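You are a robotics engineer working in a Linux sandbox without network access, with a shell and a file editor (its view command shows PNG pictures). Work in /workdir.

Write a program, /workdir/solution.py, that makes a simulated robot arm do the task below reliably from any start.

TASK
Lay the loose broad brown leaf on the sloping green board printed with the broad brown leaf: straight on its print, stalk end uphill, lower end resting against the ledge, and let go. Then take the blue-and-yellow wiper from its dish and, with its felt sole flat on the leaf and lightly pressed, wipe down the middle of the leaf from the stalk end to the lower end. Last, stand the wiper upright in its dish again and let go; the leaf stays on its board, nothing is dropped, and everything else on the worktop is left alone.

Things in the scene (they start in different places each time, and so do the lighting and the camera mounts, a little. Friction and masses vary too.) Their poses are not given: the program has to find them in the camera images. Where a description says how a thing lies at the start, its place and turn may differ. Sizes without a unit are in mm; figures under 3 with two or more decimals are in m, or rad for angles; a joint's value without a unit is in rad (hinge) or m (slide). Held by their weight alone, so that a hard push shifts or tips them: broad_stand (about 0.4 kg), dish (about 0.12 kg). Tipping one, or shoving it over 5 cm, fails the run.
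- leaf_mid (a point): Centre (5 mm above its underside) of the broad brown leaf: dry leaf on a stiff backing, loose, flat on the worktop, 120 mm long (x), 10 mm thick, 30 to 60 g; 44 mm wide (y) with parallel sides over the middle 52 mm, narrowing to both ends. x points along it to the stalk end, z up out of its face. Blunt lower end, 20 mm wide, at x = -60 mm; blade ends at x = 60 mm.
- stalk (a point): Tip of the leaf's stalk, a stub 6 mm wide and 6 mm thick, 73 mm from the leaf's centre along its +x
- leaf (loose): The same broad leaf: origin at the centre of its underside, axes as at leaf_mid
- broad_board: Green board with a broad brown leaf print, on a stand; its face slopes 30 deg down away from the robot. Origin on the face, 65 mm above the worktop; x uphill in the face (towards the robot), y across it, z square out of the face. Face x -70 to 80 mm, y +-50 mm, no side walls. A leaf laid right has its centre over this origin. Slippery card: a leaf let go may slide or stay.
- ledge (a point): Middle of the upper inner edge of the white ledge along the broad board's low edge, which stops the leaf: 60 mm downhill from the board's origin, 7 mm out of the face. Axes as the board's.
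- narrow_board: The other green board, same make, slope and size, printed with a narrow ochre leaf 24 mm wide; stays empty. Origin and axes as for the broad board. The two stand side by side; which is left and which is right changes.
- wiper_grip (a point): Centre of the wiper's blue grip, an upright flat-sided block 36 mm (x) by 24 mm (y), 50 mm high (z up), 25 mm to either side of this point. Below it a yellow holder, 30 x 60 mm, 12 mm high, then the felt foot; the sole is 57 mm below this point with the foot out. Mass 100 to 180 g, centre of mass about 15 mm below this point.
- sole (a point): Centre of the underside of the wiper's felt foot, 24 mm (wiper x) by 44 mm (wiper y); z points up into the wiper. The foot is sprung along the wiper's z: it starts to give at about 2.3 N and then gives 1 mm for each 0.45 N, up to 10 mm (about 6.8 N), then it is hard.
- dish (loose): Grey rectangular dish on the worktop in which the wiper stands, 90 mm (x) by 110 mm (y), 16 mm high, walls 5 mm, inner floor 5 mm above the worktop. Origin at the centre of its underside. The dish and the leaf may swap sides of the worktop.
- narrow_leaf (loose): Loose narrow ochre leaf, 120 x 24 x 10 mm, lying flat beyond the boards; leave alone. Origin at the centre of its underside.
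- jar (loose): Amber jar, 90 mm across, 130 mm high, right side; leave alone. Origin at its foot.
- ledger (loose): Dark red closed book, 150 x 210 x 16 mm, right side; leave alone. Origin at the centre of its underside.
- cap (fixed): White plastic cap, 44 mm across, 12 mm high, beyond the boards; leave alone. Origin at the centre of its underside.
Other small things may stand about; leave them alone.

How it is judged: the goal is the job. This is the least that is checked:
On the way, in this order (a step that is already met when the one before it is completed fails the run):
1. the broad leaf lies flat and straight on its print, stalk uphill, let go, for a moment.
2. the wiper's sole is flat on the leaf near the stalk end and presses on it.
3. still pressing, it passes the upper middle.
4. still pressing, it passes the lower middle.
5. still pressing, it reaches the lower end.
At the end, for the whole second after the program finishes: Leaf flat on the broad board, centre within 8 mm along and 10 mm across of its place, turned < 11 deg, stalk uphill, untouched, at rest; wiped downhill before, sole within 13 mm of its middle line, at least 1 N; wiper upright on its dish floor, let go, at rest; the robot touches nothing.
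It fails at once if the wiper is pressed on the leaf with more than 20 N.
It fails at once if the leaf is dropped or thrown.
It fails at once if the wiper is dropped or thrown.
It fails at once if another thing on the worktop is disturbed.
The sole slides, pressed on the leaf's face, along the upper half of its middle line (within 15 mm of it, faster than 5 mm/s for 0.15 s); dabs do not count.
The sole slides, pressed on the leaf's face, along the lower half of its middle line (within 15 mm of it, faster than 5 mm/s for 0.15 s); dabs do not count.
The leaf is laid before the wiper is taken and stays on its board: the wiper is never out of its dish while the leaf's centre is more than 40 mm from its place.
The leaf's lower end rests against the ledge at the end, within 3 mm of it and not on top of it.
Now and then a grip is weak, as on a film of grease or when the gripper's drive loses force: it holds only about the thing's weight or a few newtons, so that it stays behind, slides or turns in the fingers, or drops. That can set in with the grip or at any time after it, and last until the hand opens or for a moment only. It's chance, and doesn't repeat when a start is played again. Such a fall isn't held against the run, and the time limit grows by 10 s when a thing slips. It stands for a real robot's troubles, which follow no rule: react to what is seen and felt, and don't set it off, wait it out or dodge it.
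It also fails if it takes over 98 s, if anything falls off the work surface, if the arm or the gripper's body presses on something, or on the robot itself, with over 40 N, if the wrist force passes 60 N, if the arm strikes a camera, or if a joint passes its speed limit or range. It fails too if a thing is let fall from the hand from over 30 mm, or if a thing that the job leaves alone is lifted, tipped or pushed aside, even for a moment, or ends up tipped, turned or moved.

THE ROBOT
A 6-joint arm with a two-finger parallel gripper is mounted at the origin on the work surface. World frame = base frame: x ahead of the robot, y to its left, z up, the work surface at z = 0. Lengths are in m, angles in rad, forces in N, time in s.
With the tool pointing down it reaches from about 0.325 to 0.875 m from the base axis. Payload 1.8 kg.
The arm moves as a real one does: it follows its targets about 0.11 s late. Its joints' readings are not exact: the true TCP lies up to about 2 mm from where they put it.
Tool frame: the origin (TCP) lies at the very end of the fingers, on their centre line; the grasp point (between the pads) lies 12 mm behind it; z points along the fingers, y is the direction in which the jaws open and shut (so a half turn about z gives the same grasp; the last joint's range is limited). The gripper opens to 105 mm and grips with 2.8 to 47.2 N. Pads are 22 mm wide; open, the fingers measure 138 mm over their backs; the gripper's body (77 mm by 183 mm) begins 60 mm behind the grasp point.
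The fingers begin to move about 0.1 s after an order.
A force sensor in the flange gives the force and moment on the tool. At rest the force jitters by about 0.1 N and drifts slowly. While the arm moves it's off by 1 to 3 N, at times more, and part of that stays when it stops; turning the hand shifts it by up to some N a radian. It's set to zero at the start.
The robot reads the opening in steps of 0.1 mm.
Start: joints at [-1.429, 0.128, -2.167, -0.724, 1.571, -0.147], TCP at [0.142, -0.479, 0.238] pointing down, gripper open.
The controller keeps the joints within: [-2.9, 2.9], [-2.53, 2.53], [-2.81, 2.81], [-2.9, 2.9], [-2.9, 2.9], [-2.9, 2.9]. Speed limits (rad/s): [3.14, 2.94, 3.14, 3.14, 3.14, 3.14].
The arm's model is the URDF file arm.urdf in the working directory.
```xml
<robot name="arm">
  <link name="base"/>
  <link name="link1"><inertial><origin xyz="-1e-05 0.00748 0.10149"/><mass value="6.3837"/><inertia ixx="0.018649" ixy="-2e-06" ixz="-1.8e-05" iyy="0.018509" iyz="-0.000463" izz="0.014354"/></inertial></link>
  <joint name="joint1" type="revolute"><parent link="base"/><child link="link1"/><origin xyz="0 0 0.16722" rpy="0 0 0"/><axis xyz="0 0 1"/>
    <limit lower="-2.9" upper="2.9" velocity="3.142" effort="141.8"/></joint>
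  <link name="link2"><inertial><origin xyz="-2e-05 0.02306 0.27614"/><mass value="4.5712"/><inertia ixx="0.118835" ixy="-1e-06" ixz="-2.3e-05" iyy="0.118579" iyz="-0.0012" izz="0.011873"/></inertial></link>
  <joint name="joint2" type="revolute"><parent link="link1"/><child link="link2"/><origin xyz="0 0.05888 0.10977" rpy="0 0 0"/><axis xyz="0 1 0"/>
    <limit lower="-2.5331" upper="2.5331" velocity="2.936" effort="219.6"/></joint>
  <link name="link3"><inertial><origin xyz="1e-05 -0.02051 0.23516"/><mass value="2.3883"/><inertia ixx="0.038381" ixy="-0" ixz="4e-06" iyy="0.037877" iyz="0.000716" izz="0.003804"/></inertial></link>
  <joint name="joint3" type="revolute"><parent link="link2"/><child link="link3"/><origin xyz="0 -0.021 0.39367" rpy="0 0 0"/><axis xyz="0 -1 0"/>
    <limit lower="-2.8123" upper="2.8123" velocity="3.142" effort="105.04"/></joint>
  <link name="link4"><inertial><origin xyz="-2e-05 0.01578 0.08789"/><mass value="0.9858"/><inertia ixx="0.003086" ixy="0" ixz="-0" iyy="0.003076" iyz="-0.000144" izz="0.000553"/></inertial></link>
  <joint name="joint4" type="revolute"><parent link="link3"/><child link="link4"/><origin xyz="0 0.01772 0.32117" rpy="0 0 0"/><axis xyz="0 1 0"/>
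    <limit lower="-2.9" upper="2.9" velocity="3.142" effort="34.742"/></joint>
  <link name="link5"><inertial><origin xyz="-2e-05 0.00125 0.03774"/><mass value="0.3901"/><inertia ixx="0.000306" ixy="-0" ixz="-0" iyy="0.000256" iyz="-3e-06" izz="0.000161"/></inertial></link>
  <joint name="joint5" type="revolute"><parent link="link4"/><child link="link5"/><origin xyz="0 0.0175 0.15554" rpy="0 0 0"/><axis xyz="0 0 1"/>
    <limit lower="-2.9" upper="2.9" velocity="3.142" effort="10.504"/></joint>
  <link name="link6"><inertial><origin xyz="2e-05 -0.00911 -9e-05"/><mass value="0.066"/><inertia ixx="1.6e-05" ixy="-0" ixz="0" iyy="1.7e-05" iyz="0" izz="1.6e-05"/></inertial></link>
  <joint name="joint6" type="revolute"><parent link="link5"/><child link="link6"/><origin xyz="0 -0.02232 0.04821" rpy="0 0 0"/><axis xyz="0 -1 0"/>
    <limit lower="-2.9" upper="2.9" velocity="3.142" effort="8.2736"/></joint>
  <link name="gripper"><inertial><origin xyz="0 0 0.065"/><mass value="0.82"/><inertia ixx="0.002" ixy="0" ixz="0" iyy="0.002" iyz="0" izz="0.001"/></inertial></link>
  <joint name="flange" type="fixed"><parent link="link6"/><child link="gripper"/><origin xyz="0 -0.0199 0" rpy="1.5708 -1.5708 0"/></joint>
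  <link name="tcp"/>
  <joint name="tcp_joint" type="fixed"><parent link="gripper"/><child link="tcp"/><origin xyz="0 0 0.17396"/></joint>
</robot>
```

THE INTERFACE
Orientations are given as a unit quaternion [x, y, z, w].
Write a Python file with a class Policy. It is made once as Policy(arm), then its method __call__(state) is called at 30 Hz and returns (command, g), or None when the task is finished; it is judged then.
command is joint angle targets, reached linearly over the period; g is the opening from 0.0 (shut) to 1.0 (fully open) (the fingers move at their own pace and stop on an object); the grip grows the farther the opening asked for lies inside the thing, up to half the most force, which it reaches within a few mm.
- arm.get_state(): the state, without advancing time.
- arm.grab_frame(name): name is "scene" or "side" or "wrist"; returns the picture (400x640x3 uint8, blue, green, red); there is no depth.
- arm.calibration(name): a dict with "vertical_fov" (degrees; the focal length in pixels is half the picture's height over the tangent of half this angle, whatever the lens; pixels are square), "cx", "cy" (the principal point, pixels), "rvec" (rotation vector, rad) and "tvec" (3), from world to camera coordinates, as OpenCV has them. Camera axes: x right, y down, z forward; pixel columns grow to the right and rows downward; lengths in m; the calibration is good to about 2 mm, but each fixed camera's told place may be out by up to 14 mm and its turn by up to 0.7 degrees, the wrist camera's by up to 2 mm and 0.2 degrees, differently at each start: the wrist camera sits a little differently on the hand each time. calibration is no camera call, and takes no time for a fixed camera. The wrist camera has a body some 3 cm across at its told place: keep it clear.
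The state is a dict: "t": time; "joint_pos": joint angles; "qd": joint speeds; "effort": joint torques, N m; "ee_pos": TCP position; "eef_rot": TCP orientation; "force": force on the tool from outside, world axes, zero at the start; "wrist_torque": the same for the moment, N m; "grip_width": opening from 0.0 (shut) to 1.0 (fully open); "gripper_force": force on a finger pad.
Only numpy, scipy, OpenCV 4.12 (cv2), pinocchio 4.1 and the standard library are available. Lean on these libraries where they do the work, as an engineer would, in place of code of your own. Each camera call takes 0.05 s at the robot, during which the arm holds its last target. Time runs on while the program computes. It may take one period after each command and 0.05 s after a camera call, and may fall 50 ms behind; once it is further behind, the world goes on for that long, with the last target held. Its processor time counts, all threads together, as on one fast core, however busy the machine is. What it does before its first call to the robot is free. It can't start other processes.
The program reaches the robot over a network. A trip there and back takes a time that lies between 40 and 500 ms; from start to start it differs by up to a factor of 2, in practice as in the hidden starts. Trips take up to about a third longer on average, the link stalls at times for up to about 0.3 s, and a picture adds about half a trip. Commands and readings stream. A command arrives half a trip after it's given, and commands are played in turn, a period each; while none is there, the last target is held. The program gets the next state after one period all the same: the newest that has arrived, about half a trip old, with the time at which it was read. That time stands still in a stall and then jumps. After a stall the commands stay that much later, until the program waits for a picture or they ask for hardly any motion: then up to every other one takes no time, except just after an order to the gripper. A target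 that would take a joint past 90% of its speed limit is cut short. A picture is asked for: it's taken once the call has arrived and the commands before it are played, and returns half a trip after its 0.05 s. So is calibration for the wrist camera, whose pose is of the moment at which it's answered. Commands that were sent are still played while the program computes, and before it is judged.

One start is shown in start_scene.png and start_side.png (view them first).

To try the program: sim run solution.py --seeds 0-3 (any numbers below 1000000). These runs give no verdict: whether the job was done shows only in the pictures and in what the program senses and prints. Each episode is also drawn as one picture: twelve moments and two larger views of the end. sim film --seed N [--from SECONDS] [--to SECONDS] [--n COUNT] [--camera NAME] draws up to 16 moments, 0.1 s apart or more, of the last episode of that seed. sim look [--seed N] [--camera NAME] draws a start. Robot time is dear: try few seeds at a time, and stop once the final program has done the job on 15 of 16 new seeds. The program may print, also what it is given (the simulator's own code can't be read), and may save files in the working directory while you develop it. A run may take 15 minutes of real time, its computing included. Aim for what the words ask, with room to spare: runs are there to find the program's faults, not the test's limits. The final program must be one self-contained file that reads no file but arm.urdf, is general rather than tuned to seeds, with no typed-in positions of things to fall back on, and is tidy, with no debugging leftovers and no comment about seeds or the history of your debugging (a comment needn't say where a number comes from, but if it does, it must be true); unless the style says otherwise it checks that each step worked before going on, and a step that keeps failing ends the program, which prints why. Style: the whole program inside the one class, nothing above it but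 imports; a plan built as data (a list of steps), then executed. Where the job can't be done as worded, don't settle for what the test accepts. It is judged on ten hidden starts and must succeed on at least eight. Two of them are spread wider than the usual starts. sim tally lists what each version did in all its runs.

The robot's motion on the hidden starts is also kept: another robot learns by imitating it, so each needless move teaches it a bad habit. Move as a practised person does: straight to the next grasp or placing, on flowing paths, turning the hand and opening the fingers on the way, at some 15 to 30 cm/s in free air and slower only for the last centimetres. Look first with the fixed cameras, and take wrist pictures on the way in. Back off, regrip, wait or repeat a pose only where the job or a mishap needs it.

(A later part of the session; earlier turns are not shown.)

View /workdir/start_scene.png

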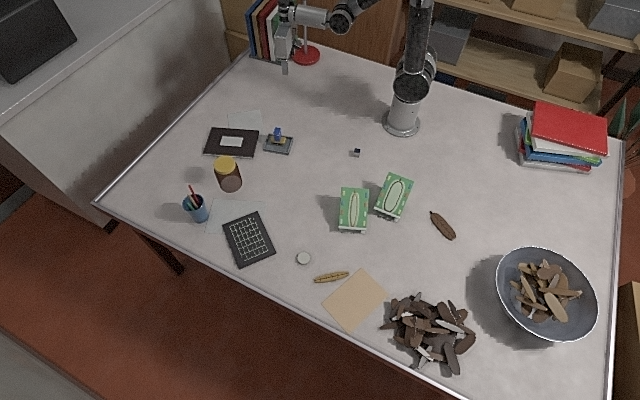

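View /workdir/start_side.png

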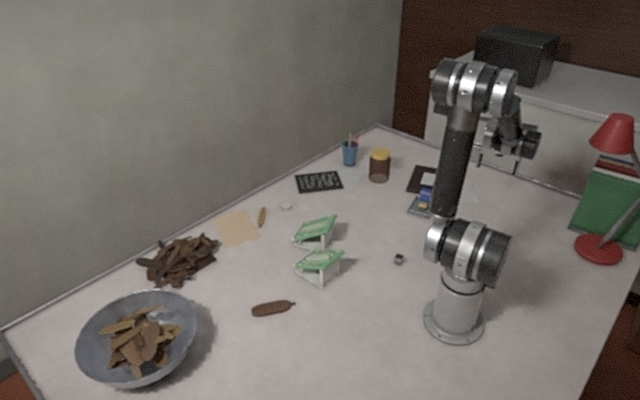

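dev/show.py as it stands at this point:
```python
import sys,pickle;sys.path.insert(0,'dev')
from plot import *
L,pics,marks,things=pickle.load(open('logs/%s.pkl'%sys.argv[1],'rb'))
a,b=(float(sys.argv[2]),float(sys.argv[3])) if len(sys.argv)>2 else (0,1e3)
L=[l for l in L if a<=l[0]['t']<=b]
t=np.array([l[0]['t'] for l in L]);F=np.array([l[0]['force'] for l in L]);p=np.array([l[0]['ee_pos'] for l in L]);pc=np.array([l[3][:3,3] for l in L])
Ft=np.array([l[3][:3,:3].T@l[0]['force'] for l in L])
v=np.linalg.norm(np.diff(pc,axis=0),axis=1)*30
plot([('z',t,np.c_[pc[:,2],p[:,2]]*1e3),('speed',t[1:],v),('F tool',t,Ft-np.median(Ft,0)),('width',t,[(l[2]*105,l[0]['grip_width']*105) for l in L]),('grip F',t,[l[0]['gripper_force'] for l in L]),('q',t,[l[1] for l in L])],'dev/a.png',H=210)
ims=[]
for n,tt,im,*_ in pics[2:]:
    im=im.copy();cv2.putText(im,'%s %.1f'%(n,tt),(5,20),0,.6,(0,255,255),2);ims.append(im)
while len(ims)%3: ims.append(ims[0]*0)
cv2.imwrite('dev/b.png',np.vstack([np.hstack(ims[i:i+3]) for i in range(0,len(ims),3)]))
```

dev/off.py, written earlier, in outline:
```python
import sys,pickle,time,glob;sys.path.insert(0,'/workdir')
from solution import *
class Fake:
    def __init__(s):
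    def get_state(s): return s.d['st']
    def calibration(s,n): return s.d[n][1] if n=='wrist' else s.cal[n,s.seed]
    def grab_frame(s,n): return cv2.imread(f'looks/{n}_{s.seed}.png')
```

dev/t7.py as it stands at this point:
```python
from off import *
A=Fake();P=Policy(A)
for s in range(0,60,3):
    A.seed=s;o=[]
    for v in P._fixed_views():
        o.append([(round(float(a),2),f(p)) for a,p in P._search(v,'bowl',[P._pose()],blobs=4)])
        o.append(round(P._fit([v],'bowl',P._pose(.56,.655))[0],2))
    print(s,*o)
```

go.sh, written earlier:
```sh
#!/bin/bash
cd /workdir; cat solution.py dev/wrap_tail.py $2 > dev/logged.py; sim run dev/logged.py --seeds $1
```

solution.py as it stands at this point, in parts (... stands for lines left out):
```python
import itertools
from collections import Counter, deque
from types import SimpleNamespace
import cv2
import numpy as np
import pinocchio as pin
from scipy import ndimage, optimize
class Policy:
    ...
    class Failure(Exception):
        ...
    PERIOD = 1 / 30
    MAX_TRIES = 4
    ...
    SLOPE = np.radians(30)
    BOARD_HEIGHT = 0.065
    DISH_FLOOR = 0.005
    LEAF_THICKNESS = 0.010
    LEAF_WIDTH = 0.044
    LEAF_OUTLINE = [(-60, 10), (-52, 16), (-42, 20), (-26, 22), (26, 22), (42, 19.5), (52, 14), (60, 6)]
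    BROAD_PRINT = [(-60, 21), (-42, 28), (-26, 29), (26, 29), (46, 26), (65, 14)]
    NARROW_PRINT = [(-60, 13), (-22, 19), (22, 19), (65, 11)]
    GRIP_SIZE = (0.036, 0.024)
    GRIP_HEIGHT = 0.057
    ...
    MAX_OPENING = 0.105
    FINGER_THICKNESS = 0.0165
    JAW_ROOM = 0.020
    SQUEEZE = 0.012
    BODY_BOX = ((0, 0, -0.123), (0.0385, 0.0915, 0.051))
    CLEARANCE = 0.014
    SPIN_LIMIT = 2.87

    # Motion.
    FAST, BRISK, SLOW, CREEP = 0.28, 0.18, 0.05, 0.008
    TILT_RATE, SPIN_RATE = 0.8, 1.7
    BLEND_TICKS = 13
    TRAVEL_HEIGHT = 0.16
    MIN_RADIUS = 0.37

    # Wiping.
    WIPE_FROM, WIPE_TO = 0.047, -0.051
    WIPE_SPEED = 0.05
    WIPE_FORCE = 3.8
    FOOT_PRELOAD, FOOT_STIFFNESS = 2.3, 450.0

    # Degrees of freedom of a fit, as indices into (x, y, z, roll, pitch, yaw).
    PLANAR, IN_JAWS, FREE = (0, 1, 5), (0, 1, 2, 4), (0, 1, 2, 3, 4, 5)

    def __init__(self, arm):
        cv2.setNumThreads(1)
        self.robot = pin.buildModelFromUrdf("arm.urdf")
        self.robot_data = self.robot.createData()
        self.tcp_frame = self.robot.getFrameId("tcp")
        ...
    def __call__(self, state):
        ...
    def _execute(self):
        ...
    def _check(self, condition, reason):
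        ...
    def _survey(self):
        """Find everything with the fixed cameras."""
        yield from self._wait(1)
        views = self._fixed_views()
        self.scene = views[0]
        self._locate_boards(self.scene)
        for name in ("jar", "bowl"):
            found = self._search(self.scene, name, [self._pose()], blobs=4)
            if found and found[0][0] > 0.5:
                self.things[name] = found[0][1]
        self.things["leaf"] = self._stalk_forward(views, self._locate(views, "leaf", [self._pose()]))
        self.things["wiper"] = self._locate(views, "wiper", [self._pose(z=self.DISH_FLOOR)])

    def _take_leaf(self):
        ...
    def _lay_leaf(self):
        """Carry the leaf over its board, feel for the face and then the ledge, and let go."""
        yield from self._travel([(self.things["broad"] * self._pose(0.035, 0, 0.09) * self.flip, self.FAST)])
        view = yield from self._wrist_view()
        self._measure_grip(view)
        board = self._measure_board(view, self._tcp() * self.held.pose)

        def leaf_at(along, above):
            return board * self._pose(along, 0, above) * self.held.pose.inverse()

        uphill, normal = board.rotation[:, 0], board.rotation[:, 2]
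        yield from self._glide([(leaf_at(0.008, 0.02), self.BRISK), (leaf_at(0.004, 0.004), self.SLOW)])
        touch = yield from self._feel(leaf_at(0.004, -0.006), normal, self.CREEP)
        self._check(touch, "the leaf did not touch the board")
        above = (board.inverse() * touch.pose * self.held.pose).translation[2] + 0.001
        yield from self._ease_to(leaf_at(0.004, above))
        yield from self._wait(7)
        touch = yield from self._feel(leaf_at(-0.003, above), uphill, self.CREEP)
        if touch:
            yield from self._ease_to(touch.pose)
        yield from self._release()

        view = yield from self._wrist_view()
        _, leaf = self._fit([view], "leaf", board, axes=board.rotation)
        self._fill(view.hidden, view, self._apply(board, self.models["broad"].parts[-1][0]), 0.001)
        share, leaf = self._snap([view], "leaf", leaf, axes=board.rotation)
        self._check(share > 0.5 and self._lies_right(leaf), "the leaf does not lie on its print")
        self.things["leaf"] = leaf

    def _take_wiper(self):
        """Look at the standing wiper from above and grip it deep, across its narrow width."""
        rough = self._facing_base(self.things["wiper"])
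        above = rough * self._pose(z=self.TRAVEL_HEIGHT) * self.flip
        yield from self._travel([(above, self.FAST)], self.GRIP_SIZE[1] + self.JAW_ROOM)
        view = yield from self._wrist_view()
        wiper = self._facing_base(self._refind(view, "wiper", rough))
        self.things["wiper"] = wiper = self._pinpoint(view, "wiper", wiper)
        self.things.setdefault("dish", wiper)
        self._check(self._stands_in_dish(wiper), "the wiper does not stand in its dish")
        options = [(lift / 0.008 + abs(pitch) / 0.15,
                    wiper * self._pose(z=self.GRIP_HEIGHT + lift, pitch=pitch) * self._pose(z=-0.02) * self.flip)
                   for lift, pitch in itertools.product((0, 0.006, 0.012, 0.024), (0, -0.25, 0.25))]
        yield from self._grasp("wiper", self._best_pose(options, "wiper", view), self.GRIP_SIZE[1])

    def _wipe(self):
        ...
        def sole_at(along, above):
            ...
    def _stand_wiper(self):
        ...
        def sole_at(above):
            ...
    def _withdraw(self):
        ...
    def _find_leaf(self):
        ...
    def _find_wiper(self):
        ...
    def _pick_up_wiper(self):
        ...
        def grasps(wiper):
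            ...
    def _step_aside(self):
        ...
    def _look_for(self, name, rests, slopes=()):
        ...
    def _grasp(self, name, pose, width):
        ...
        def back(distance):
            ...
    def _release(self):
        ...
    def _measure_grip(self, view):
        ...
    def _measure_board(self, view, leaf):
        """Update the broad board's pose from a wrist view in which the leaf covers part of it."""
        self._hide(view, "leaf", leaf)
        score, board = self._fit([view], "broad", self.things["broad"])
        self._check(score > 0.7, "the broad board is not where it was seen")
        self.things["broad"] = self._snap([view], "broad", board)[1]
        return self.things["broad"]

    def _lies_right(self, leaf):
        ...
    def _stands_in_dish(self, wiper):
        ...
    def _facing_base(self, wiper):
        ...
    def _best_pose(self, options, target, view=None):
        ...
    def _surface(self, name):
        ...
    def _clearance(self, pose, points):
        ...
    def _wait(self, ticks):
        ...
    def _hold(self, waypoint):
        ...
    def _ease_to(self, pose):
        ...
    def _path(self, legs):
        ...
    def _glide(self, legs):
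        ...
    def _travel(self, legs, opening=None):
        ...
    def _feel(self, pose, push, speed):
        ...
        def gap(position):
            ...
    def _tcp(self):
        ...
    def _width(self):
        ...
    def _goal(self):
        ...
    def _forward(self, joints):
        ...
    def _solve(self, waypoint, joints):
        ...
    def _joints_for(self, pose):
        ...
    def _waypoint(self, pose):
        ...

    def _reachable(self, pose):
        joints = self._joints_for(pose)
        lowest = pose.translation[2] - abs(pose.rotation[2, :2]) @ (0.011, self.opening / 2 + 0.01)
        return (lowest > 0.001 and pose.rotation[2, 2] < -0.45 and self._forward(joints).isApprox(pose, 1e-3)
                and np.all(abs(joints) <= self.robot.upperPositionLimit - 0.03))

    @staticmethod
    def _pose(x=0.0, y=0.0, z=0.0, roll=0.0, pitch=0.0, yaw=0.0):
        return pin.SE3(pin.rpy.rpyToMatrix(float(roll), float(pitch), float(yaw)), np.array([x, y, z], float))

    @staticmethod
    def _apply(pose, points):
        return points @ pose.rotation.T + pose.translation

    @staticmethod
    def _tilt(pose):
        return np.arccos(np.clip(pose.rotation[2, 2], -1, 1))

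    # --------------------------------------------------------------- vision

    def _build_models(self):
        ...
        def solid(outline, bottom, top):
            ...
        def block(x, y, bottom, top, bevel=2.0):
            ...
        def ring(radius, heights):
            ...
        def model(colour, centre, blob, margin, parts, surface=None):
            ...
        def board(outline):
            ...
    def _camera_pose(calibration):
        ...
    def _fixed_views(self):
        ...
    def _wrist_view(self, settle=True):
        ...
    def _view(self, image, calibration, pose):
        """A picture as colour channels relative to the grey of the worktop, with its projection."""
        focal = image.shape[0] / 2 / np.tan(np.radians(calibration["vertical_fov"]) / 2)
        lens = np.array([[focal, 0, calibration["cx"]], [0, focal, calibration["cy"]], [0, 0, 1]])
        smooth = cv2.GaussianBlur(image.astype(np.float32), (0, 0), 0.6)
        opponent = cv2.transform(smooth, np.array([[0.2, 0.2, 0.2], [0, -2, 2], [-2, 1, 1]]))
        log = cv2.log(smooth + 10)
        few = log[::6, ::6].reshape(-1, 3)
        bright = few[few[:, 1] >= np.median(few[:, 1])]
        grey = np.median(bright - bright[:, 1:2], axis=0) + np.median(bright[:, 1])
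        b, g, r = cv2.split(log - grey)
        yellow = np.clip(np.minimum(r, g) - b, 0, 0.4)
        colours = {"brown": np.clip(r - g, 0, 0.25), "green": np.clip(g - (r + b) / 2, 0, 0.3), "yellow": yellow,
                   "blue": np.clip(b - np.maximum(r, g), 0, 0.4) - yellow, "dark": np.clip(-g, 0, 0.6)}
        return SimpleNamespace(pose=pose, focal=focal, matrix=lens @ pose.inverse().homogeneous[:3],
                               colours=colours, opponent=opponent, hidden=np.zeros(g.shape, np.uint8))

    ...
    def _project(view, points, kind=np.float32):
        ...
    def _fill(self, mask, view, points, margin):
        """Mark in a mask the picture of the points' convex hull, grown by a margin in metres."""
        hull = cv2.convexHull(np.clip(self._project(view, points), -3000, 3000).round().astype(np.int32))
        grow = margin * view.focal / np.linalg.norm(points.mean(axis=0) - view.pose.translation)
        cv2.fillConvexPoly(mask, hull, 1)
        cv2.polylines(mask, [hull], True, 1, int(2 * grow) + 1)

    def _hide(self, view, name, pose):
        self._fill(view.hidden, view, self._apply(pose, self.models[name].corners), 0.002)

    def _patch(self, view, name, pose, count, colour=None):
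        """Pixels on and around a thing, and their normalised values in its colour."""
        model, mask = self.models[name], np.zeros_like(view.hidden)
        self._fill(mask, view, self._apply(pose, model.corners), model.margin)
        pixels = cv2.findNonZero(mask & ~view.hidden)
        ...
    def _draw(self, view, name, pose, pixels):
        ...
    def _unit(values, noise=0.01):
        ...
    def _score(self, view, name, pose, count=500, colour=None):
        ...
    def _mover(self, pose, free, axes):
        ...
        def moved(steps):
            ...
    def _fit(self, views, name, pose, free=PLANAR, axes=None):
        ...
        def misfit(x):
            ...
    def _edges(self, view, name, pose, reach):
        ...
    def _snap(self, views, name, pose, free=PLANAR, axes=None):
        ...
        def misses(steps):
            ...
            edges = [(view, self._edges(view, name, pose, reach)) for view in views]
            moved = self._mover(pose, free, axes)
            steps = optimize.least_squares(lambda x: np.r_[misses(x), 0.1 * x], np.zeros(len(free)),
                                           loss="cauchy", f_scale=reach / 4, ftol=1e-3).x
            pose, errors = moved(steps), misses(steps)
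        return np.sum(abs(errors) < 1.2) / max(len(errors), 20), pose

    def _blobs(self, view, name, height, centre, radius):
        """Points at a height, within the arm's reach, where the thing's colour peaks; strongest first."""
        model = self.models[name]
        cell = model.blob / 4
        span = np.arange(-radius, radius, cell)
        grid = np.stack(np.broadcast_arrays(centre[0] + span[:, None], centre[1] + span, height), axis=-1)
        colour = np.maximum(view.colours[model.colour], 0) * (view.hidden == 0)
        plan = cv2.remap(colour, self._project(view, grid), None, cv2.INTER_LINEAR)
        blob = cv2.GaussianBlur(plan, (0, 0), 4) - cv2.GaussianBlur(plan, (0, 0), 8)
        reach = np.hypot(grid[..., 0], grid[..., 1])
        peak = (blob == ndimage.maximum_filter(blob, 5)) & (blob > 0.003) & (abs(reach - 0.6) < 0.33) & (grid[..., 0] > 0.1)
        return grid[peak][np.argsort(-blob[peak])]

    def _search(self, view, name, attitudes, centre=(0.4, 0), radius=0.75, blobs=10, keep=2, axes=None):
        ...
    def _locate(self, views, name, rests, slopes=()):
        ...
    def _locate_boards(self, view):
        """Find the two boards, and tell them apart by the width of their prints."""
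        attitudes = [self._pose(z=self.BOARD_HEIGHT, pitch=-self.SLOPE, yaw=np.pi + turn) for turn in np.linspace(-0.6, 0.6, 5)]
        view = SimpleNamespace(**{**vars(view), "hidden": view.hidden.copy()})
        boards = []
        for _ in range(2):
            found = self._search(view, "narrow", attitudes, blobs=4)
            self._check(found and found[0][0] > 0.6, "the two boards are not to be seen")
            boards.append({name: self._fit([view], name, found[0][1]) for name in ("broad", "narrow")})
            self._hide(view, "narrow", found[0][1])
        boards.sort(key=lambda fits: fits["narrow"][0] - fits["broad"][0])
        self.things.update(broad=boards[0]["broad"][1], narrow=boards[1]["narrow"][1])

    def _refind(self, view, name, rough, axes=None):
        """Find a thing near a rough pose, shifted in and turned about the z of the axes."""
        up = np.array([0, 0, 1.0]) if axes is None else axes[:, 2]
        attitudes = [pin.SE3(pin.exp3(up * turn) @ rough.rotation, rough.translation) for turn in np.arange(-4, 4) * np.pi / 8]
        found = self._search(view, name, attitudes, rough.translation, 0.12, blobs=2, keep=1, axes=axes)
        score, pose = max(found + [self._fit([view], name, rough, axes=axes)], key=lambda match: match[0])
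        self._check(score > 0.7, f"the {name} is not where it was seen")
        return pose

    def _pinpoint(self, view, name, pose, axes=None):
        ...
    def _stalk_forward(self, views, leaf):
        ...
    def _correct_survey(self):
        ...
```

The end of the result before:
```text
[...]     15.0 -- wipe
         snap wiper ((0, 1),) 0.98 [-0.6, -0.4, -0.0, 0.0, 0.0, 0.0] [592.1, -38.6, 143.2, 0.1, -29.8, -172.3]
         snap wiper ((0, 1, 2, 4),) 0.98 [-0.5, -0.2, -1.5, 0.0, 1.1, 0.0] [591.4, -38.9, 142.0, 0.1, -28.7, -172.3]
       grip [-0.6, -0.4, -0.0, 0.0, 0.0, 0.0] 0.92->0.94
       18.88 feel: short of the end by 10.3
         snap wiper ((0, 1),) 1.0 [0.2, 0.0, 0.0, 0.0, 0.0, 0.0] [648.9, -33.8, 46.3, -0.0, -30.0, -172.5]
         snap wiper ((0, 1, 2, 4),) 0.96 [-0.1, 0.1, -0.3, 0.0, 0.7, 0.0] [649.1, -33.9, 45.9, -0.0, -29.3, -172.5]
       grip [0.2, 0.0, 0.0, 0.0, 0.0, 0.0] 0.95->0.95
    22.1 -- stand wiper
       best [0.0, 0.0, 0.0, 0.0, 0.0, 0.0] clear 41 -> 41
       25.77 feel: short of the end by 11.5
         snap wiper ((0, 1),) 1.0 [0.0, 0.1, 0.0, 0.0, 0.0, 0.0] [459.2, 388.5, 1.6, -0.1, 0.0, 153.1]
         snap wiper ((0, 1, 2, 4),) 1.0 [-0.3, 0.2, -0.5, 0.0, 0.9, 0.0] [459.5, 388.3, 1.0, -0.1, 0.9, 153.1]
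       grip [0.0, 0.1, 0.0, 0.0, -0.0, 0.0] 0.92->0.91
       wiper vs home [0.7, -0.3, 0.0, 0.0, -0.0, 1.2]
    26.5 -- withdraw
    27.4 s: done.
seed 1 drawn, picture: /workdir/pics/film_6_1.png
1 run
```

```bash
cd /workdir; python3 dev/show.py 67126 7.5 11; python3 -c "
import pickle,numpy as np
np.set_printoptions(precision=1,suppress=True,linewidth=150)
L,pics,marks,T=pickle.load(open('logs/67126.pkl','rb'));B=np.linalg.inv(T['broad'])
for st,q,g,C in L:
    if 8.3<st['t']<10.7: print('%.2f'%st['t'],(B@C)[:3,3]*1e3,(B@np.r_[st['ee_pos'],1])[:3]*1e3,B[:3,:3]@st['force'],st['grip_width'].round(2) if hasattr(st['grip_width'],'round') else round(st['grip_width'],2))
"
```

View /workdir/dev/b.png

```text
8.32 [2.2 0.6 7.2] [ 2.8  0.2 13.3] [-5.9 -8.4 -1.2] 0.41
8.36 [2.2 0.6 6.9] [ 2.5  0.  11.8] [-6.3 -8.2 -1.1] 0.41
8.39 [2.2 0.6 6.6] [ 2.4 -0.1 10.8] [-6.2 -8.4 -0.8] 0.41
8.43 [2.2 0.6 6.4] [ 2.2 -0.2  9.9] [-6.1 -8.4 -1.2] 0.41
8.45 [2.2 0.6 6.1] [ 2.1 -0.3  9.3] [-6.7 -8.8 -1.1] 0.41
8.48 [2.2 0.6 5.8] [ 2.1 -0.4  8.7] [-6.5 -8.7 -1.1] 0.41
8.53 [2.2 0.6 5.5] [ 2.  -0.5  8.1] [-6.3 -8.8 -1.2] 0.41
8.56 [2.2 0.6 5.3] [ 2.  -0.5  7.7] [-6.1 -8.3 -1.1] 0.41
8.59 [2.2 0.6 5. ] [ 1.9 -0.6  7.4] [-6.3 -8.7 -0.8] 0.41
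8.62 [2.2 0.6 4.7] [ 1.9 -0.6  7.2] [-6.1 -8.7 -1. ] 0.41
8.66 [2.2 0.6 4.5] [ 1.9 -0.6  6.8] [-6.1 -8.6 -1.1] 0.41
8.68 [2.2 0.6 4.2] [ 1.9 -0.7  6.6] [-6.2 -8.7 -0.9] 0.41
8.72 [2.2 0.6 3.9] [ 1.9 -0.7  6.3] [-6.4 -8.7 -0.9] 0.41
8.75 [2.2 0.6 3.7] [ 1.9 -0.8  6. ] [-6.3 -8.6 -0.6] 0.41
8.79 [2.2 0.6 3.4] [ 1.9 -0.8  5.6] [-6.4 -9.  -0.8] 0.41
8.82 [2.2 0.6 3.1] [ 1.9 -0.9  5.3] [-6.  -8.5 -0.8] 0.41
8.86 [2.2 0.6 2.8] [ 1.9 -0.9  5. ] [-6.  -8.5 -1. ] 0.41
8.89 [2.2 0.6 2.6] [ 1.9 -0.9  4.7] [-6.2 -8.2 -0.8] 0.41
8.93 [2.2 0.6 2.3] [ 1.9 -1.   4.4] [-5.9 -8.7 -1.1] 0.41
8.96 [2.2 0.6 2. ] [ 1.9 -1.   4.1] [-6.  -8.8 -1.2] 0.41
8.98 [2.2 0.6 1.8] [ 1.8 -1.   3.9] [-6.2 -8.8 -0.4] 0.41
9.03 [2.2 0.6 1.5] [ 1.8 -1.1  3.6] [-6.1 -8.6  0.6] 0.41
9.06 [2.2 0.6 2.5] [ 1.7 -1.1  3.6] [-5.6 -8.7  1.7] 0.41
9.09 [2.2 0.6 3.6] [ 1.6 -1.   3.6] [-5.5 -8.7  2.5] 0.41
9.12 [2.2 0.6 4.6] [ 1.5 -1.   3.6] [-5.  -9.1  3.6] 0.41
9.16 [2.2 0.6 4.6] [ 1.4 -1.   3.6] [-5.  -8.8  5.1] 0.41
9.19 [2.2 0.6 4.6] [ 1.3 -1.   3.6] [-5.  -8.8  5.6] 0.41
9.22 [2.2 0.6 4.6] [ 1.3 -1.   3.5] [-5.2 -8.7  5.1] 0.41
9.26 [2.2 0.6 4.6] [ 1.3 -1.   3.6] [-4.8 -8.7  5. ] 0.41
9.28 [2.2 0.6 4.6] [ 1.3 -1.   3.5] [-5.2 -8.8  4.9] 0.41
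9.32 [2.2 0.6 4.6] [ 1.3 -1.   3.5] [-4.8 -8.6  4.8] 0.41
9.36 [2.2 0.6 4.6] [ 1.3 -1.   3.6] [-5.  -8.5  4.7] 0.41
9.39 [2.2 0.6 4.6] [ 1.3 -1.   3.6] [-5.  -8.7  4.8] 0.41
9.43 [2.1 0.6 4.6] [ 1.3 -1.   3.5] [-4.9 -8.8  4.6] 0.41
9.46 [2.1 0.6 4.6] [ 1.3 -1.   3.5] [-5.3 -8.4  4.5] 0.41
9.49 [2.1 0.6 4.6] [ 1.3 -1.   3.6] [-4.9 -8.9  4.8] 0.41
9.53 [2.  0.6 4.6] [ 1.3 -1.   3.6] [-4.9 -8.3  4.7] 0.41
9.56 [1.9 0.6 4.6] [ 1.3 -1.   3.6] [-5.1 -8.5  5.2] 0.41
9.58 [1.7 0.6 4.6] [ 1.3 -1.   3.6] [-4.8 -8.5  4.6] 0.41
9.62 [1.5 0.6 4.6] [ 1.3 -1.   3.6] [-4.9 -8.5  5. ] 0.41
9.65 [1.3 0.6 4.6] [ 1.3 -1.   3.5] [-5.1 -8.5  4.8] 0.41
9.69 [1.1 0.6 4.6] [ 1.3 -1.   3.6] [-5.2 -8.7  4.9] 0.41
9.72 [0.8 0.6 4.6] [ 1.3 -1.   3.5] [-5.2 -8.3  4.8] 0.41
9.76 [0.5 0.6 4.6] [ 1.3 -1.   3.6] [-4.8 -8.5  4.8] 0.41
9.79 [0.3 0.6 4.6] [ 1.3 -1.   3.5] [-5.1 -8.5  4.9] 0.41
9.82 [0.  0.6 4.6] [ 1.3 -1.   3.5] [-4.8 -8.6  4.7] 0.41
9.86 [-0.3  0.6  4.6] [ 1.3 -1.   3.5] [-4.7 -8.8  5.8] 0.41
9.89 [-0.5  0.6  4.6] [ 1.2 -1.   3.4] [-4.7 -8.4  7.6] 0.41
9.92 [-0.8  0.6  4.6] [ 1.1 -1.   3.2] [-4.7 -8.5  4.7] 0.41
9.95 [-1.1  0.6  4.6] [ 0.9 -0.9  3. ] [ 0.7 -9.7  8.2] 0.41
9.99 [-0.4  0.6  4.6] [ 0.7 -0.9  3.1] [  6.2 -10.   11.3] 0.41
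10.03 [0.3 0.6 4.6] [ 0.5 -0.8  3.2] [ 4.5 -9.5  9.9] 0.41
10.06 [0.9 0.6 4.6] [ 0.3 -0.7  3.3] [ 4.5 -9.6 10. ] 0.41
10.09 [0.9 0.6 4.6] [ 0.1 -0.6  3.4] [ 5.1 -9.7 11.1] 0.41
10.11 [0.9 0.6 4.6] [-0.1 -0.6  3.5] [ 6.2 -9.7 11.5] 0.41
10.16 [0.9 0.6 4.6] [-0.3 -0.5  3.6] [ 6.  -9.3 12.6] 0.41
10.18 [0.9 0.6 4.6] [-0.3 -0.5  3.6] [ 5.8 -9.7 12.5] 0.41
10.22 [0.9 0.6 4.6] [-0.3 -0.5  3.6] [ 5.7 -9.5 12.3] 0.41
10.25 [0.9 0.6 4.6] [-0.3 -0.5  3.6] [ 5.7 -9.3 12.3] 0.41
10.29 [0.9 0.6 4.6] [-0.3 -0.6  3.4] [-6.4 -8.4  0.9] 0.42
10.32 [0.9 0.6 4.6] [-0.3 -0.7  3. ] [-6.3 -8.7 -1.8] 0.45
10.36 [0.9 0.6 4.6] [-0.3 -0.6  3.4] [-6.  -8.5  0.8] 0.5
10.39 [0.9 0.6 4.7] [-0.2 -0.7  3. ] [-6.4 -8.7 -2. ] 0.55
10.59 [0.9 0.6 4.9] [1.  0.2 2. ] [-6.4 -8.8 -1. ] 0.61
10.62 [0.9 0.6 5.4] [1.1 0.2 1.9] [-6.6 -8.7 -0.8] 0.61
10.66 [1.  0.6 6.4] [1.2 0.1 1.8] [-6.2 -9.  -0.5] 0.61
10.69 [1.  0.6 8.1] [1.3 0.1 1.7] [-6.4 -8.6 -0.8] 0.61
```

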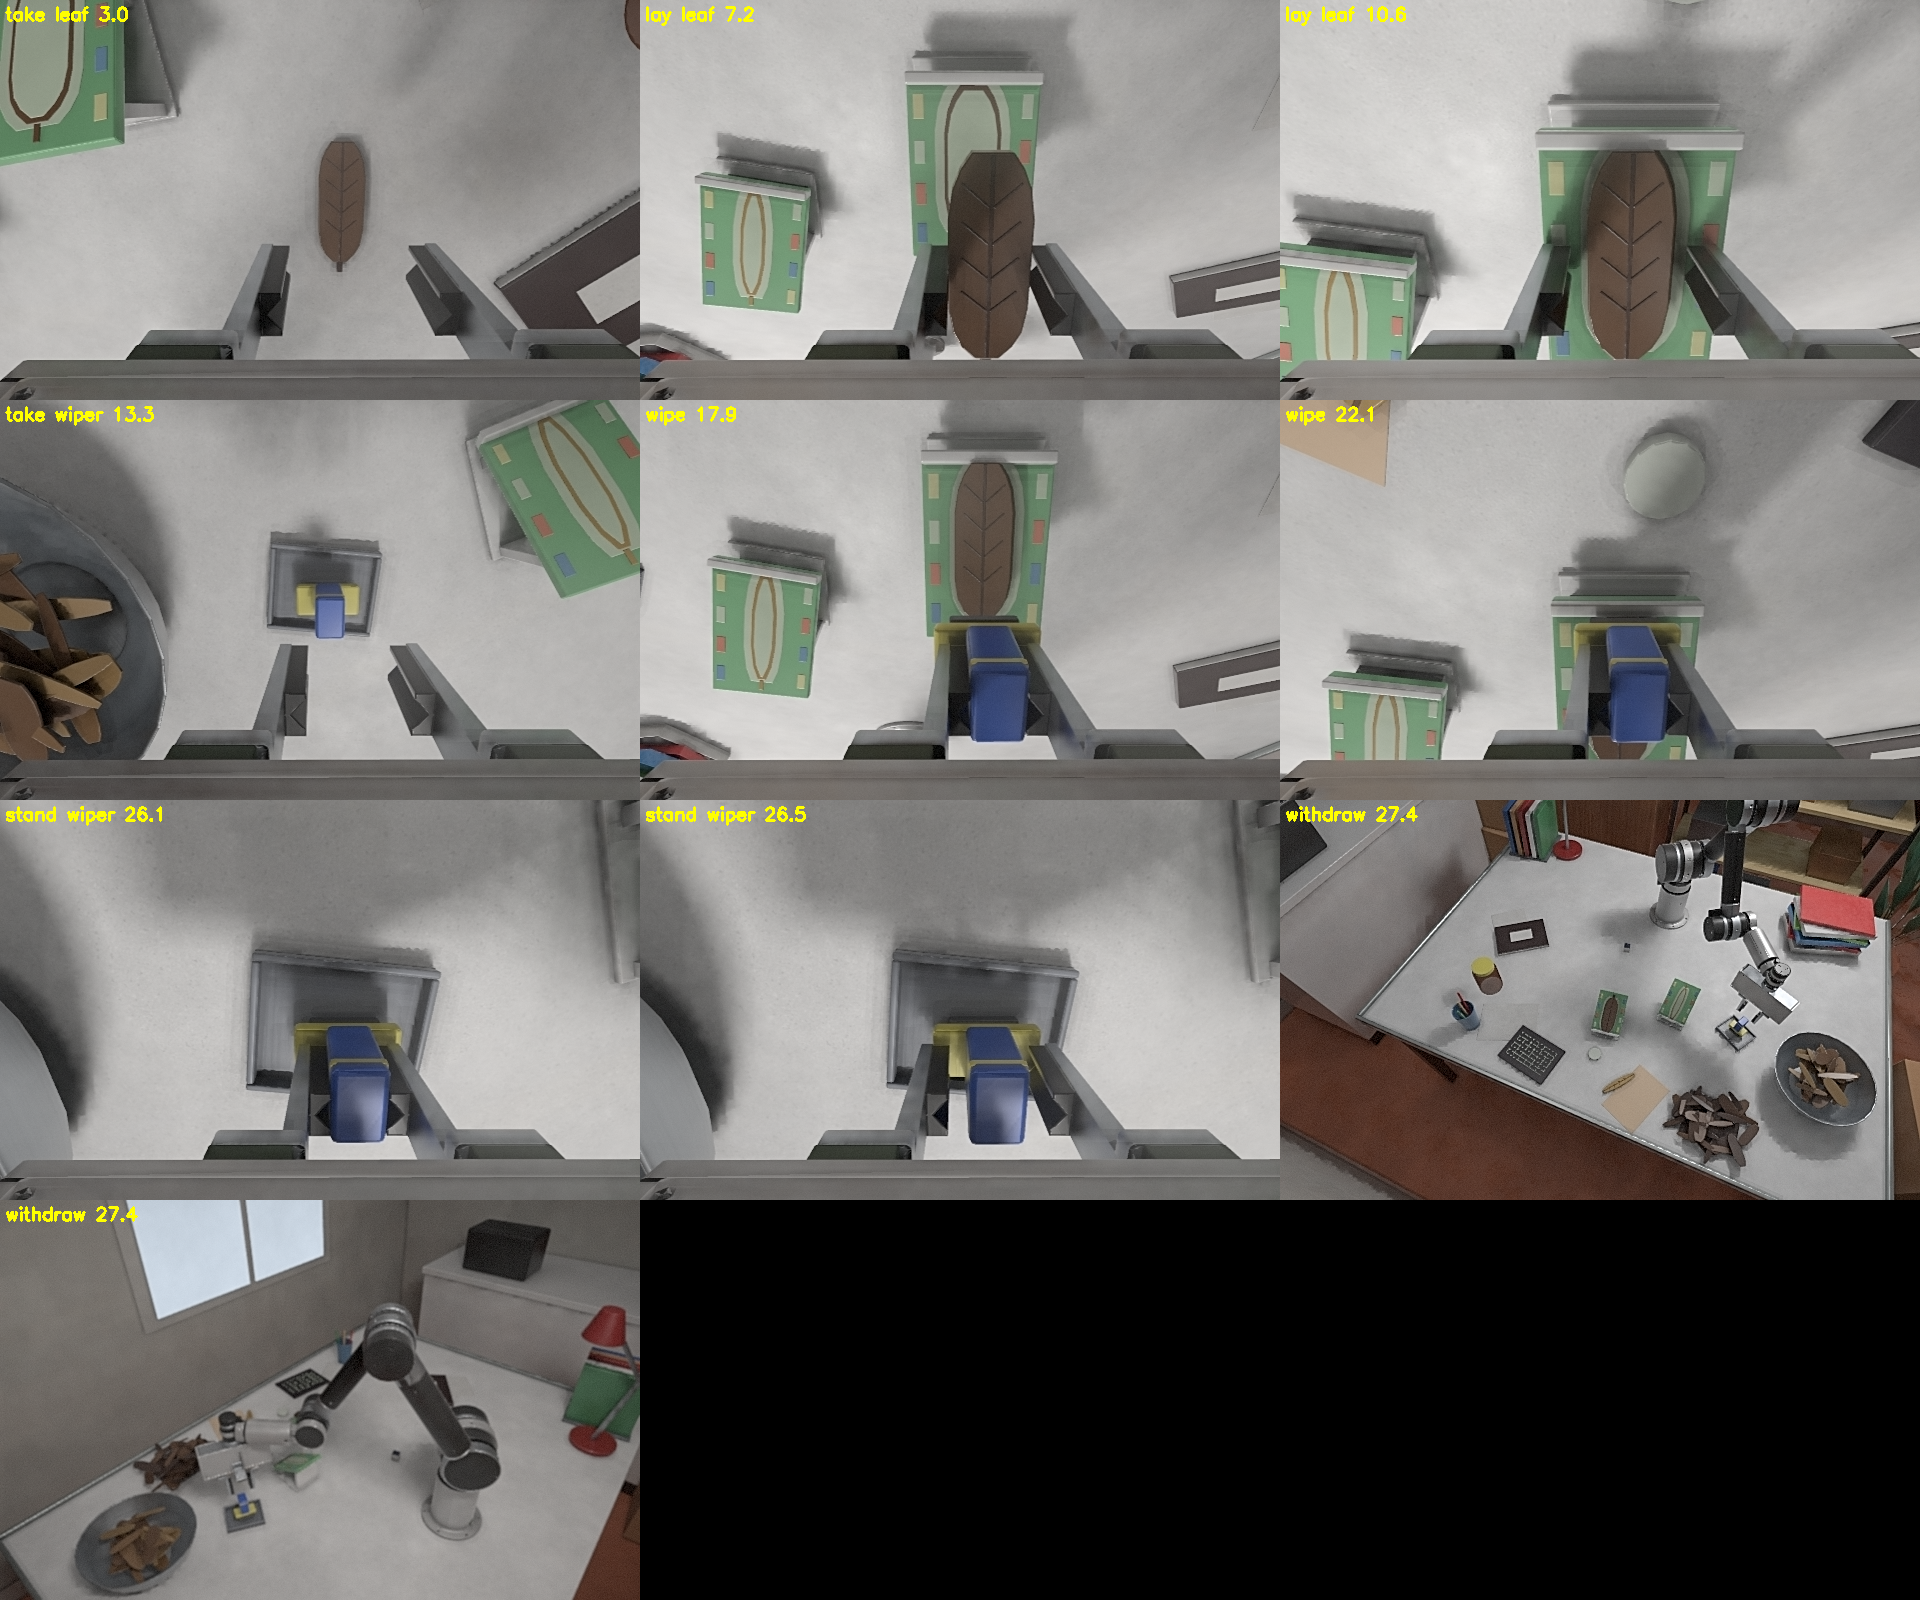

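```bash
cd /workdir; python3 - <<'E'
s=open('solution.py').read()
a=s.index('        yield from self._glide([(leaf_at(0.008, 0.02)'); b=s.index('    def _take_wiper')
s=s[:a]+'''        hover = 0.003
        yield from self._glide([(leaf_at(0.016, 0.02), self.BRISK), (leaf_at(0.008, hover), self.SLOW),
                                (leaf_at(0.004, hover), self.SLOW / 2)])
        touch = yield from self._feel(leaf_at(-0.003, hover), uphill, self.CREEP)
        along = (board.inverse() * touch.pose * self.held.pose).translation[0] if touch else -0.002
        yield from self._ease_to(leaf_at(along, hover))
        touch = yield from self._feel(leaf_at(along, -0.005), normal, self.CREEP)
        self._check(touch, "the leaf did not touch the board")
        yield from self._ease_to(touch.pose)
        yield from self._release()

        view = yield from self._wrist_view(settle=False)
        _, leaf = self._fit([view], "leaf", board, axes=board.rotation)
        board = self._measure_board(view, leaf)
        self._fill(view.hidden, view, self._apply(board, self.models["broad"].parts[-1][0]), 0.001)
        share, leaf = self._snap([view], "leaf", leaf, self.SLIDING, board.rotation)
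        self._check(share > 0.5 and self._lies_right(leaf), "the leaf does not lie on its print")
        self.things["leaf"] = leaf

'''+s[b:]
s=s.replace("feel for the face and then the ledge","feel for the ledge and then the face")
s=s.replace('''        self._hide(view, "leaf", leaf)
        score, board = self._fit([view], "broad", self.things["broad"])
        self._check(score > 0.7, "the broad board is not where it was seen")
        self.things["broad"] = self._snap([view], "broad", board)[1]
''','''        view = self._without(view, "leaf", leaf)
        score, board = self._fit([view], "broad", self.things["broad"])
        self._check(score > 0.7, "the broad board is not where it was seen")
        self.things["broad"] = self._snap([view], "broad", board, self.SLIDING)[1]
''')
s=s.replace('''    def _hide(self, view, name, pose):
        self._fill(view.hidden, view, self._apply(pose, self.models[name].corners), 0.002)
''','''    def _without(self, view, name, pose):
        """A copy of a view with a thing masked out."""
        view = SimpleNamespace(**{**vars(view), "hidden": view.hidden.copy()})
        self._fill(view.hidden, view, self._apply(pose, self.models[name].corners), 0.002)
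        return view
''').replace('''        view = SimpleNamespace(**{**vars(view), "hidden": view.hidden.copy()})
        boards = []''','''        boards = []''').replace('self._hide(view, "narrow", found[0][1])','view = self._without(view, "narrow", found[0][1])')
s=s.replace("PLANAR, IN_JAWS, FREE = (0, 1, 5), (0, 1, 2, 4), (0, 1, 2, 3, 4, 5)","PLANAR, SLIDING, IN_JAWS, FREE = (0, 1, 5), (0, 1, 2, 5), (0, 1, 2, 4), (0, 1, 2, 3, 4, 5)")
a=s.index('        for name in ("jar", "bowl"):'); b=s.index('        self.things["leaf"] = self._stalk_forward(views, self._locate')
s=s[:a]+"        self._locate_tall_things(self.scene)\n"+s[b:]
s=s.replace('''    def _refind(self''','''    def _locate_tall_things(self, view):
        """Find what else stands high enough to meet the hand's body: the jar by its lid, a bowl by its rim."""
        found = self._search(view, "jar", [self._pose()], blobs=4)
        if found and found[0][0] > 0.6:
            self.things["jar"] = found[0][1]
        cell, (radius, _, height) = 0.004, self.models["bowl"].corners[0]
        grid = self._grid((0, 0), 1.0, cell, height)
        plan = cv2.remap(view.image[..., 1], self._project(view, grid), None, cv2.INTER_LINEAR)
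        circles = cv2.HoughCircles(plan, cv2.HOUGH_GRADIENT, 1.5, radius / cell, param1=60, param2=20,
                                   minRadius=int(0.94 * radius / cell), maxRadius=int(1.08 * radius / cell))
        for column, row, _ in [] if circles is None else circles[0, :3]:
            share, pose = self._snap([view], "bowl", self._pose(*grid[int(row), int(column), :2]), (0, 1))
            if share > 0.6:
                self.things["bowl"] = pose
                break

    def _refind(self''')
s=s.replace('''        span = np.arange(-radius, radius, cell)
        grid = np.stack(np.broadcast_arrays(centre[0] + span[:, None], centre[1] + span, height), axis=-1)
''','''        grid = self._grid(centre, radius, cell, height)
''').replace('''    def _blobs(self''','''    @staticmethod
    def _grid(centre, radius, cell, height):
        span = np.arange(-radius, radius, cell)
        return np.stack(np.broadcast_arrays(centre[0] + span[:, None], centre[1] + span, height), axis=-1)

    def _blobs(self''').replace("        cell = model.blob / 4\n        grid = self._grid(centre, radius, cell, height)","        grid = self._grid(centre, radius, model.blob / 4, height)")
s=s.replace("return SimpleNamespace(pose=pose, focal=focal,","return SimpleNamespace(image=image, pose=pose, focal=focal,")
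s=s.replace("0.28, 0.18, 0.05, 0.008","0.28, 0.18, 0.05, 0.007")
open('solution.py','w').write(s)
E
cat > dev/t7.py <<'E'
from off import *
A=Fake();P=Policy(A)
sn=P._snap
def snap(*a):
    r=sn(*a);print('%.2f'%r[0],f(r[1]),end=' ');return r
P._snap=snap
for s in range(0,60):
    A.seed=s;v=P._fixed_views()[0];t=time.time();P._locate_tall_things(v);print('%d %.2f'%(s,time.time()-t),end='\n' if s%3==2 else ' | ')
E
OMP_NUM_THREADS=1 python3 dev/t7.py; dev/go.sh 7
```

```text
0.00 ( 560, 656,   0) 0.00 (-296,-764,   0) 0.00 (-764, 764,   0) 0 0.04 | 0.00 ( 556, 652,   0) 0.00 (-172,-628,   0) 0.00 (-364,-592,   0) 1 0.04 | 0.00 ( 560, 656,   0) 0.00 (-424,-608,   0) 0.00 (-184,-584,   0) 2 0.04
0.00 (  -4, 584,   0) 0.00 (-316,-692,   0) 0.00 (-172,-580,   0) 3 0.04 | 0.00 ( 556, 656,   0) 0.00 (-244,-668,   0) 0.00 (-368,-296,   0) 4 0.04 | 0.00 ( 560, 656,   0) 0.00 (-364,-568,   0) 0.00 (-176,-584,   0) 5 0.04
0.00 ( 568, 656,   0) 0.00 (-224,-632,   0) 0.00 (-368,-572,   0) 6 0.04 | 0.00 ( 568, 644,   0) 0.00 (-364,-584,   0) 0.00 (-488,-308,   0) 7 0.04 | 0.00 ( 548, 652,   0) 0.00 (-208,-700,   0) 0.00 (-632, 628,   0) 8 0.04
0.00 ( 560, 656,   0) 0.00 (-392,-592,   0) 0.00 (-320,-724,   0) 9 0.04 | 0.00 ( 560, 656,   0) 0.00 (-176, 632,   0) 0.00 (-260,-680,   0) 10 0.04 | 0.00 (-308,-692,   0) 0.00 (-184, 620,   0) 0.45 ( 791, 633,   0) 11 0.05
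0.00 (-472,-604,   0) 0.00 ( 560, 652,   0) 0.00 (-176,-584,   0) 12 0.04 | 0.00 ( 556, 652,   0) 0.00 (-388,-592,   0) 0.00 (-752,  32,   0) 13 0.04 | 0.00 ( 556, 652,   0) 0.00 (-284,-656,   0) 0.00 (-124, 640,   0) 14 0.04
0.00 ( 568, 652,   0) 0.00 (-304,-676,   0) 0.00 (-124,-664,   0) 15 0.04 | 0.00 ( 560, 652,   0) 0.00 (-404,-592,   0) 0.00 (-244,-620,   0) 16 0.04 | 0.00 ( 560, 652,   0) 0.00 (-136,-668,   0) 0.00 (-320,-812,   0) 17 0.03
0.00 ( 568, 656,   0) 0.00 (-736,  40,   0) 0.00 (-136,-628,   0) 18 0.03 | 0.00 ( 560, 656,   0) 0.00 (-160,-688,   0) 0.00 (-452,-616,   0) 19 0.04 | 0.00 ( 556, 656,   0) 0.00 (-284,-656,   0) 0.00 (-116,-656,   0) 20 0.04
0.00 ( 556, 652,   0) 0.00 (-292,-704,   0) 0.00 (-124,-656,   0) 21 0.04 | 0.00 ( 556, 656,   0) 0.00 (-376,-592,   0) 0.00 (-196,-596,   0) 22 0.04 | 0.00 ( 568, 656,   0) 0.00 (-388,-608,   0) 0.00 ( -80, 596,   0) 23 0.04
0.00 ( 560, 656,   0) 0.00 (-700, 268,   0) 0.00 (-328,-680,   0) 24 0.04 | 0.00 (-328,-700,   0) 0.00 (-668,-272,   0) 0.00 ( 556, 652,   0) 25 0.04 | 0.00 ( 556, 652,   0) 0.00 (-380,-584,   0) 0.00 (-284,-740,   0) 26 0.04
0.00 ( 560, 652,   0) 0.00 (-344,-632,   0) 0.00 (-160,-640,   0) 27 0.04 | 0.30 ( 568, 655,   0) 0.00 (-116,-592,   0) 0.00 (-460,-596,   0) 28 0.04 | 0.00 ( 548, 652,   0) 0.00 (-428,-652,   0) 0.00 (-148,-656,   0) 29 0.04
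0.00 ( 560, 652,   0) 0.00 (-416,-592,   0) 0.00 (-748,  64,   0) 30 0.04 | 0.00 ( 556, 656,   0) 0.00 (-824, 388,   0) 0.00 (-224, 640,   0) 31 0.04 | 0.00 ( 560, 652,   0) 0.00 (-368,-568,   0) 0.00 (-208, 640,   0) 32 0.04
0.00 ( 556, 652,   0) 0.00 (-428,-608,   0) 0.00 (-320,-812,   0) 33 0.03 | 0.00 ( 556, 656,   0) 0.00 (-136,-664,   0) 0.00 (-284,-676,   0) 34 0.03 | 0.00 ( 556, 652,   0) 0.00 (-380,-592,   0) 0.00 (-152,-604,   0) 35 0.04
0.00 ( 548, 664,   0) 0.00 (-400,-604,   0) 0.00 (-316,-812,   0) 36 0.03 | 0.00 ( 568, 656,   0) 0.00 (-452,-668,   0) 0.00 (-308,-812,   0) 37 0.04 | 0.00 ( 556, 652,   0) 0.00 (-320,-680,   0) 0.00 (-152,-604,   0) 38 0.04
0.00 ( 556, 656,   0) 0.00 (-316,-700,   0) 0.00 (-152,-632,   0) 39 0.04 | 0.00 ( 556, 652,   0) 0.00 (-308,-676,   0) 0.00 (-148,-848,   0) 40 0.03 | 0.00 ( 560, 652,   0) 0.00 (-308,-680,   0) 0.00 ( 824,-136,   0) 41 0.04
0.00 (-376,-580,   0) 0.00 ( 568, 652,   0) 0.00 (-136,-628,   0) 42 0.03 | 0.00 ( 556, 652,   0) 0.00 (-328,-680,   0) 0.00 (-604,-280,   0) 43 0.04 | 0.00 ( 560, 652,   0) 0.00 (-160,-680,   0) 0.00 (-472,-632,   0) 44 0.04
0.00 ( 556, 656,   0) 0.00 (-196,-752,   0) 0.00 (-352,-580,   0) 45 0.04 | 0.00 ( 556, 652,   0) 0.00 ( -52,-772,   0) 0.00 (-772, 284,   0) 46 0.04 | 0.00 ( 556, 652,   0) 0.00 (-196, 632,   0) 0.00 (-364,-596,   0) 47 0.04
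0.00 ( 556, 656,   0) 0.00 (-320,-712,   0) 0.00 (-208, 680,   0) 48 0.04 | 0.00 ( 572, 620,   0) 0.00 (-464,-608,   0) 0.00 ( -92,-760,   0) 49 0.04 | 0.00 ( 564, 653,   0) 0.00 (-316,-680,   0) 0.00 (-460, 640,   0) 50 0.04
0.00 ( 556, 652,   0) 0.00 (-172, 628,   0) 0.00 (-280,-692,   0) 51 0.04 | 0.00 ( 556, 652,   0) 0.00 (-260,-676,   0) 0.00 (-116,-620,   0) 52 0.04 | 0.00 ( 560, 652,   0) 0.00 (-140,-632,   0) 0.00 (-400,-584,   0) 53 0.03
0.00 ( 560, 656,   0) 0.00 (-364,-284,   0) 0.00 (-284,-788,   0) 54 0.04 | 0.00 ( 556, 652,   0) 0.00 (-352,-580,   0) 0.00 ( 800,-268,   0) 55 0.04 | 0.00 ( 560, 652,   0) 0.00 (-376,-580,   0) 0.00 (-136,-668,   0) 56 0.03
0.00 ( 556, 652,   0) 0.00 (-364,-604,   0) 0.00 (-124,-656,   0) 57 0.04 | 0.00 ( 560, 652,   0) 0.00 (-184, 632,   0) 0.00 (-356,-580,   0) 58 0.04 | 0.00 ( 568, 656,   0) 0.00 (-392,-596,   0) 0.00 (-136,-740,   0) 59 0.04
seed 7: ran (36.81 s, 0.7 s of it while the program computed)
  peaks (forces smoothed over 0.04 s; joint_speed as a share of its limit): {'wrist_N': 4.07, 'joint_speed': 0.55}
  printed:
    0.1 -- survey
    id 85372
         snap bowl ((0, 1),) 0.0 [0.0, 0.0, 0.0, 0.0, -0.0, 0.0] [536.0, 664.0, 0.0, 0.0, -0.0, 0.0]
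         snap bowl ((0, 1),) 0.0 [0.0, 0.0, 0.0, 0.0, -0.0, 0.0] [-412.0, -584.0, 0.0, 0.0, -0.0, 0.0]
         snap bowl ((0, 1),) 0.0 [0.0, 0.0, 0.0, 0.0, -0.0, 0.0] [-212.0, -680.0, 0.0, 0.0, -0.0, 0.0]
       locate leaf 2 [509.8, 371.0, 0.0, 0.0, -0.0, 21.3] [0.97, 0.81]
       locate wiper 2 [494.3, -297.2, 5.0, 0.0, -0.0, 41.1] [0.93, 0.37]
    0.1 -- take leaf
         snap leaf () 0.98 [0.5, -0.2, 0.0, 0.0, -0.0, 0.0] [524.2, 361.5, 0.0, 0.0, -0.0, 21.5]
       best [0.0, 0.0, 0.0, 0.0, -0.0, 12.0] clear 172 -> 167
    8.0 s: 'take leaf' failed: the fingers closed to 47 mm on the leaf
    8.0 -- find leaf
       locate leaf 1 [523.8, 362.1, 0.0, 0.0, -0.0, 21.0] [0.98]
    9.7 -- take leaf
         snap leaf () 0.99 [1.1, -0.1, 0.0, 0.0, 0.0, -0.0] [523.9, 361.8, 0.0, 0.0, -0.0, 21.0]
         snap leaf ((0, 1, 2, 3, 4, 5),) 0.99 [-0.4, -0.2, 5.1, -0.4, 1.5, 0.0] [523.6, 361.7, 1.8, 0.3, 1.3, 21.0]
       best [0.0, 0.0, 0.0, 0.0, -0.0, 12.0] clear 173 -> 167
    13.2 -- lay leaf
         snap leaf ((0, 1),) 0.96 [-0.4, -0.5, -0.0, 0.0, 0.0, 0.0] [509.4, -52.6, 158.4, -0.0, -29.8, 176.2]
         snap leaf ((0, 1, 2, 4),) 0.99 [-0.5, -0.5, -0.2, 0.0, -1.6, 0.0] [509.3, -52.6, 158.2, -0.0, -31.4, 176.2]
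       grip [-0.4, -0.5, -0.0, 0.0, 0.0, 0.0] 0.93->0.93
         snap broad ((0, 1, 2, 5),) 0.96 [-0.1, 0.4, -2.0, -0.2, -0.0, -0.3] [494.8, -55.3, 63.2, -0.0, -30.0, 174.8]
       18.11 feel: short of the end by 4.1
       18.91 feel: short of the end by 5.8
         snap broad ((0, 1, 2, 5),) 0.89 [-0.3, -0.1, 1.4, -0.1, -0.0, -0.2] [496.5, -54.2, 64.3, -0.0, -30.0, 174.6]
         snap leaf ((0, 1, 2, 5),) 0.88 [-2.3, -0.9, 6.6, -0.0, -0.0, -0.2] [499.2, -55.0, 68.3, -0.1, -30.0, 175.0]
       leaf on board [-0.4, 0.5, 4.9, 0.1, -0.0, 0.4]
    19.5 -- take wiper
         snap wiper () 0.93 [0.0, -0.1, 0.0, 0.0, 0.0, -1.1] [508.3, -308.3, 5.0, 0.0, 0.0, -140.5]
       wiper vs home [0.0, 0.0, 0.0, 0.0, -0.0, 0.0]
       best [0.0, 0.0, -0.0, -0.0, 0.0, 0.0] clear 31 -> 31
    23.5 -- wipe
         snap wiper ((0, 1),) 0.96 [-0.1, -1.1, -0.0, 0.0, 0.0, 0.0] [488.5, -55.4, 144.7, -0.1, -29.8, 174.7]
         snap wiper ((0, 1, 2, 4),) 1.0 [-0.6, -0.9, -1.8, -0.0, 2.0, 0.0] [488.1, -55.6, 142.9, -0.1, -27.9, 174.7]
       grip [-0.1, -1.1, -0.0, 0.0, 0.0, 0.0] 0.92->0.93
       27.26 feel: short of the end by 5.5
         snap wiper ((0, 1),) 1.0 [-0.0, 0.0, -0.0, 0.0, 0.0, 0.0] [544.1, -59.0, 44.2, -0.1, -30.0, 175.0]
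         snap wiper ((0, 1, 2, 4),) 1.0 [-0.3, 0.2, -1.4, 0.0, 1.5, 0.0] [543.6, -59.1, 42.8, -0.1, -28.5, 175.0]
       grip [-0.0, 0.0, -0.0, 0.0, 0.0, 0.0] 0.95->0.95
    30.4 -- stand wiper
       best [0.0, 0.0, 0.0, 0.0, 0.0, 0.0] clear 41 -> 41
       33.45 feel: short of the end by 12.0
         snap wiper ((0, 1),) 0.85 [0.0, 0.1, 0.0, 0.0, 0.0, 0.0] [508.6, -308.6, 2.0, 0.1, 0.0, -140.5]
         snap wiper ((0, 1, 2, 4),) 0.85 [-0.1, 0.3, -1.6, 0.0, 1.3, 0.0] [508.8, -308.6, 0.4, 0.1, 1.4, -140.5]
       grip [0.0, 0.1, 0.0, 0.0, 0.0, 0.0] 0.95->0.93
       wiper vs home [-0.2, 0.9, 0.0, 0.0, 0.0, 0.6]
    34.2 -- withdraw
    35.1 s: done.
seed 7 drawn, picture: /workdir/pics/film_7_7.png
1 run
```

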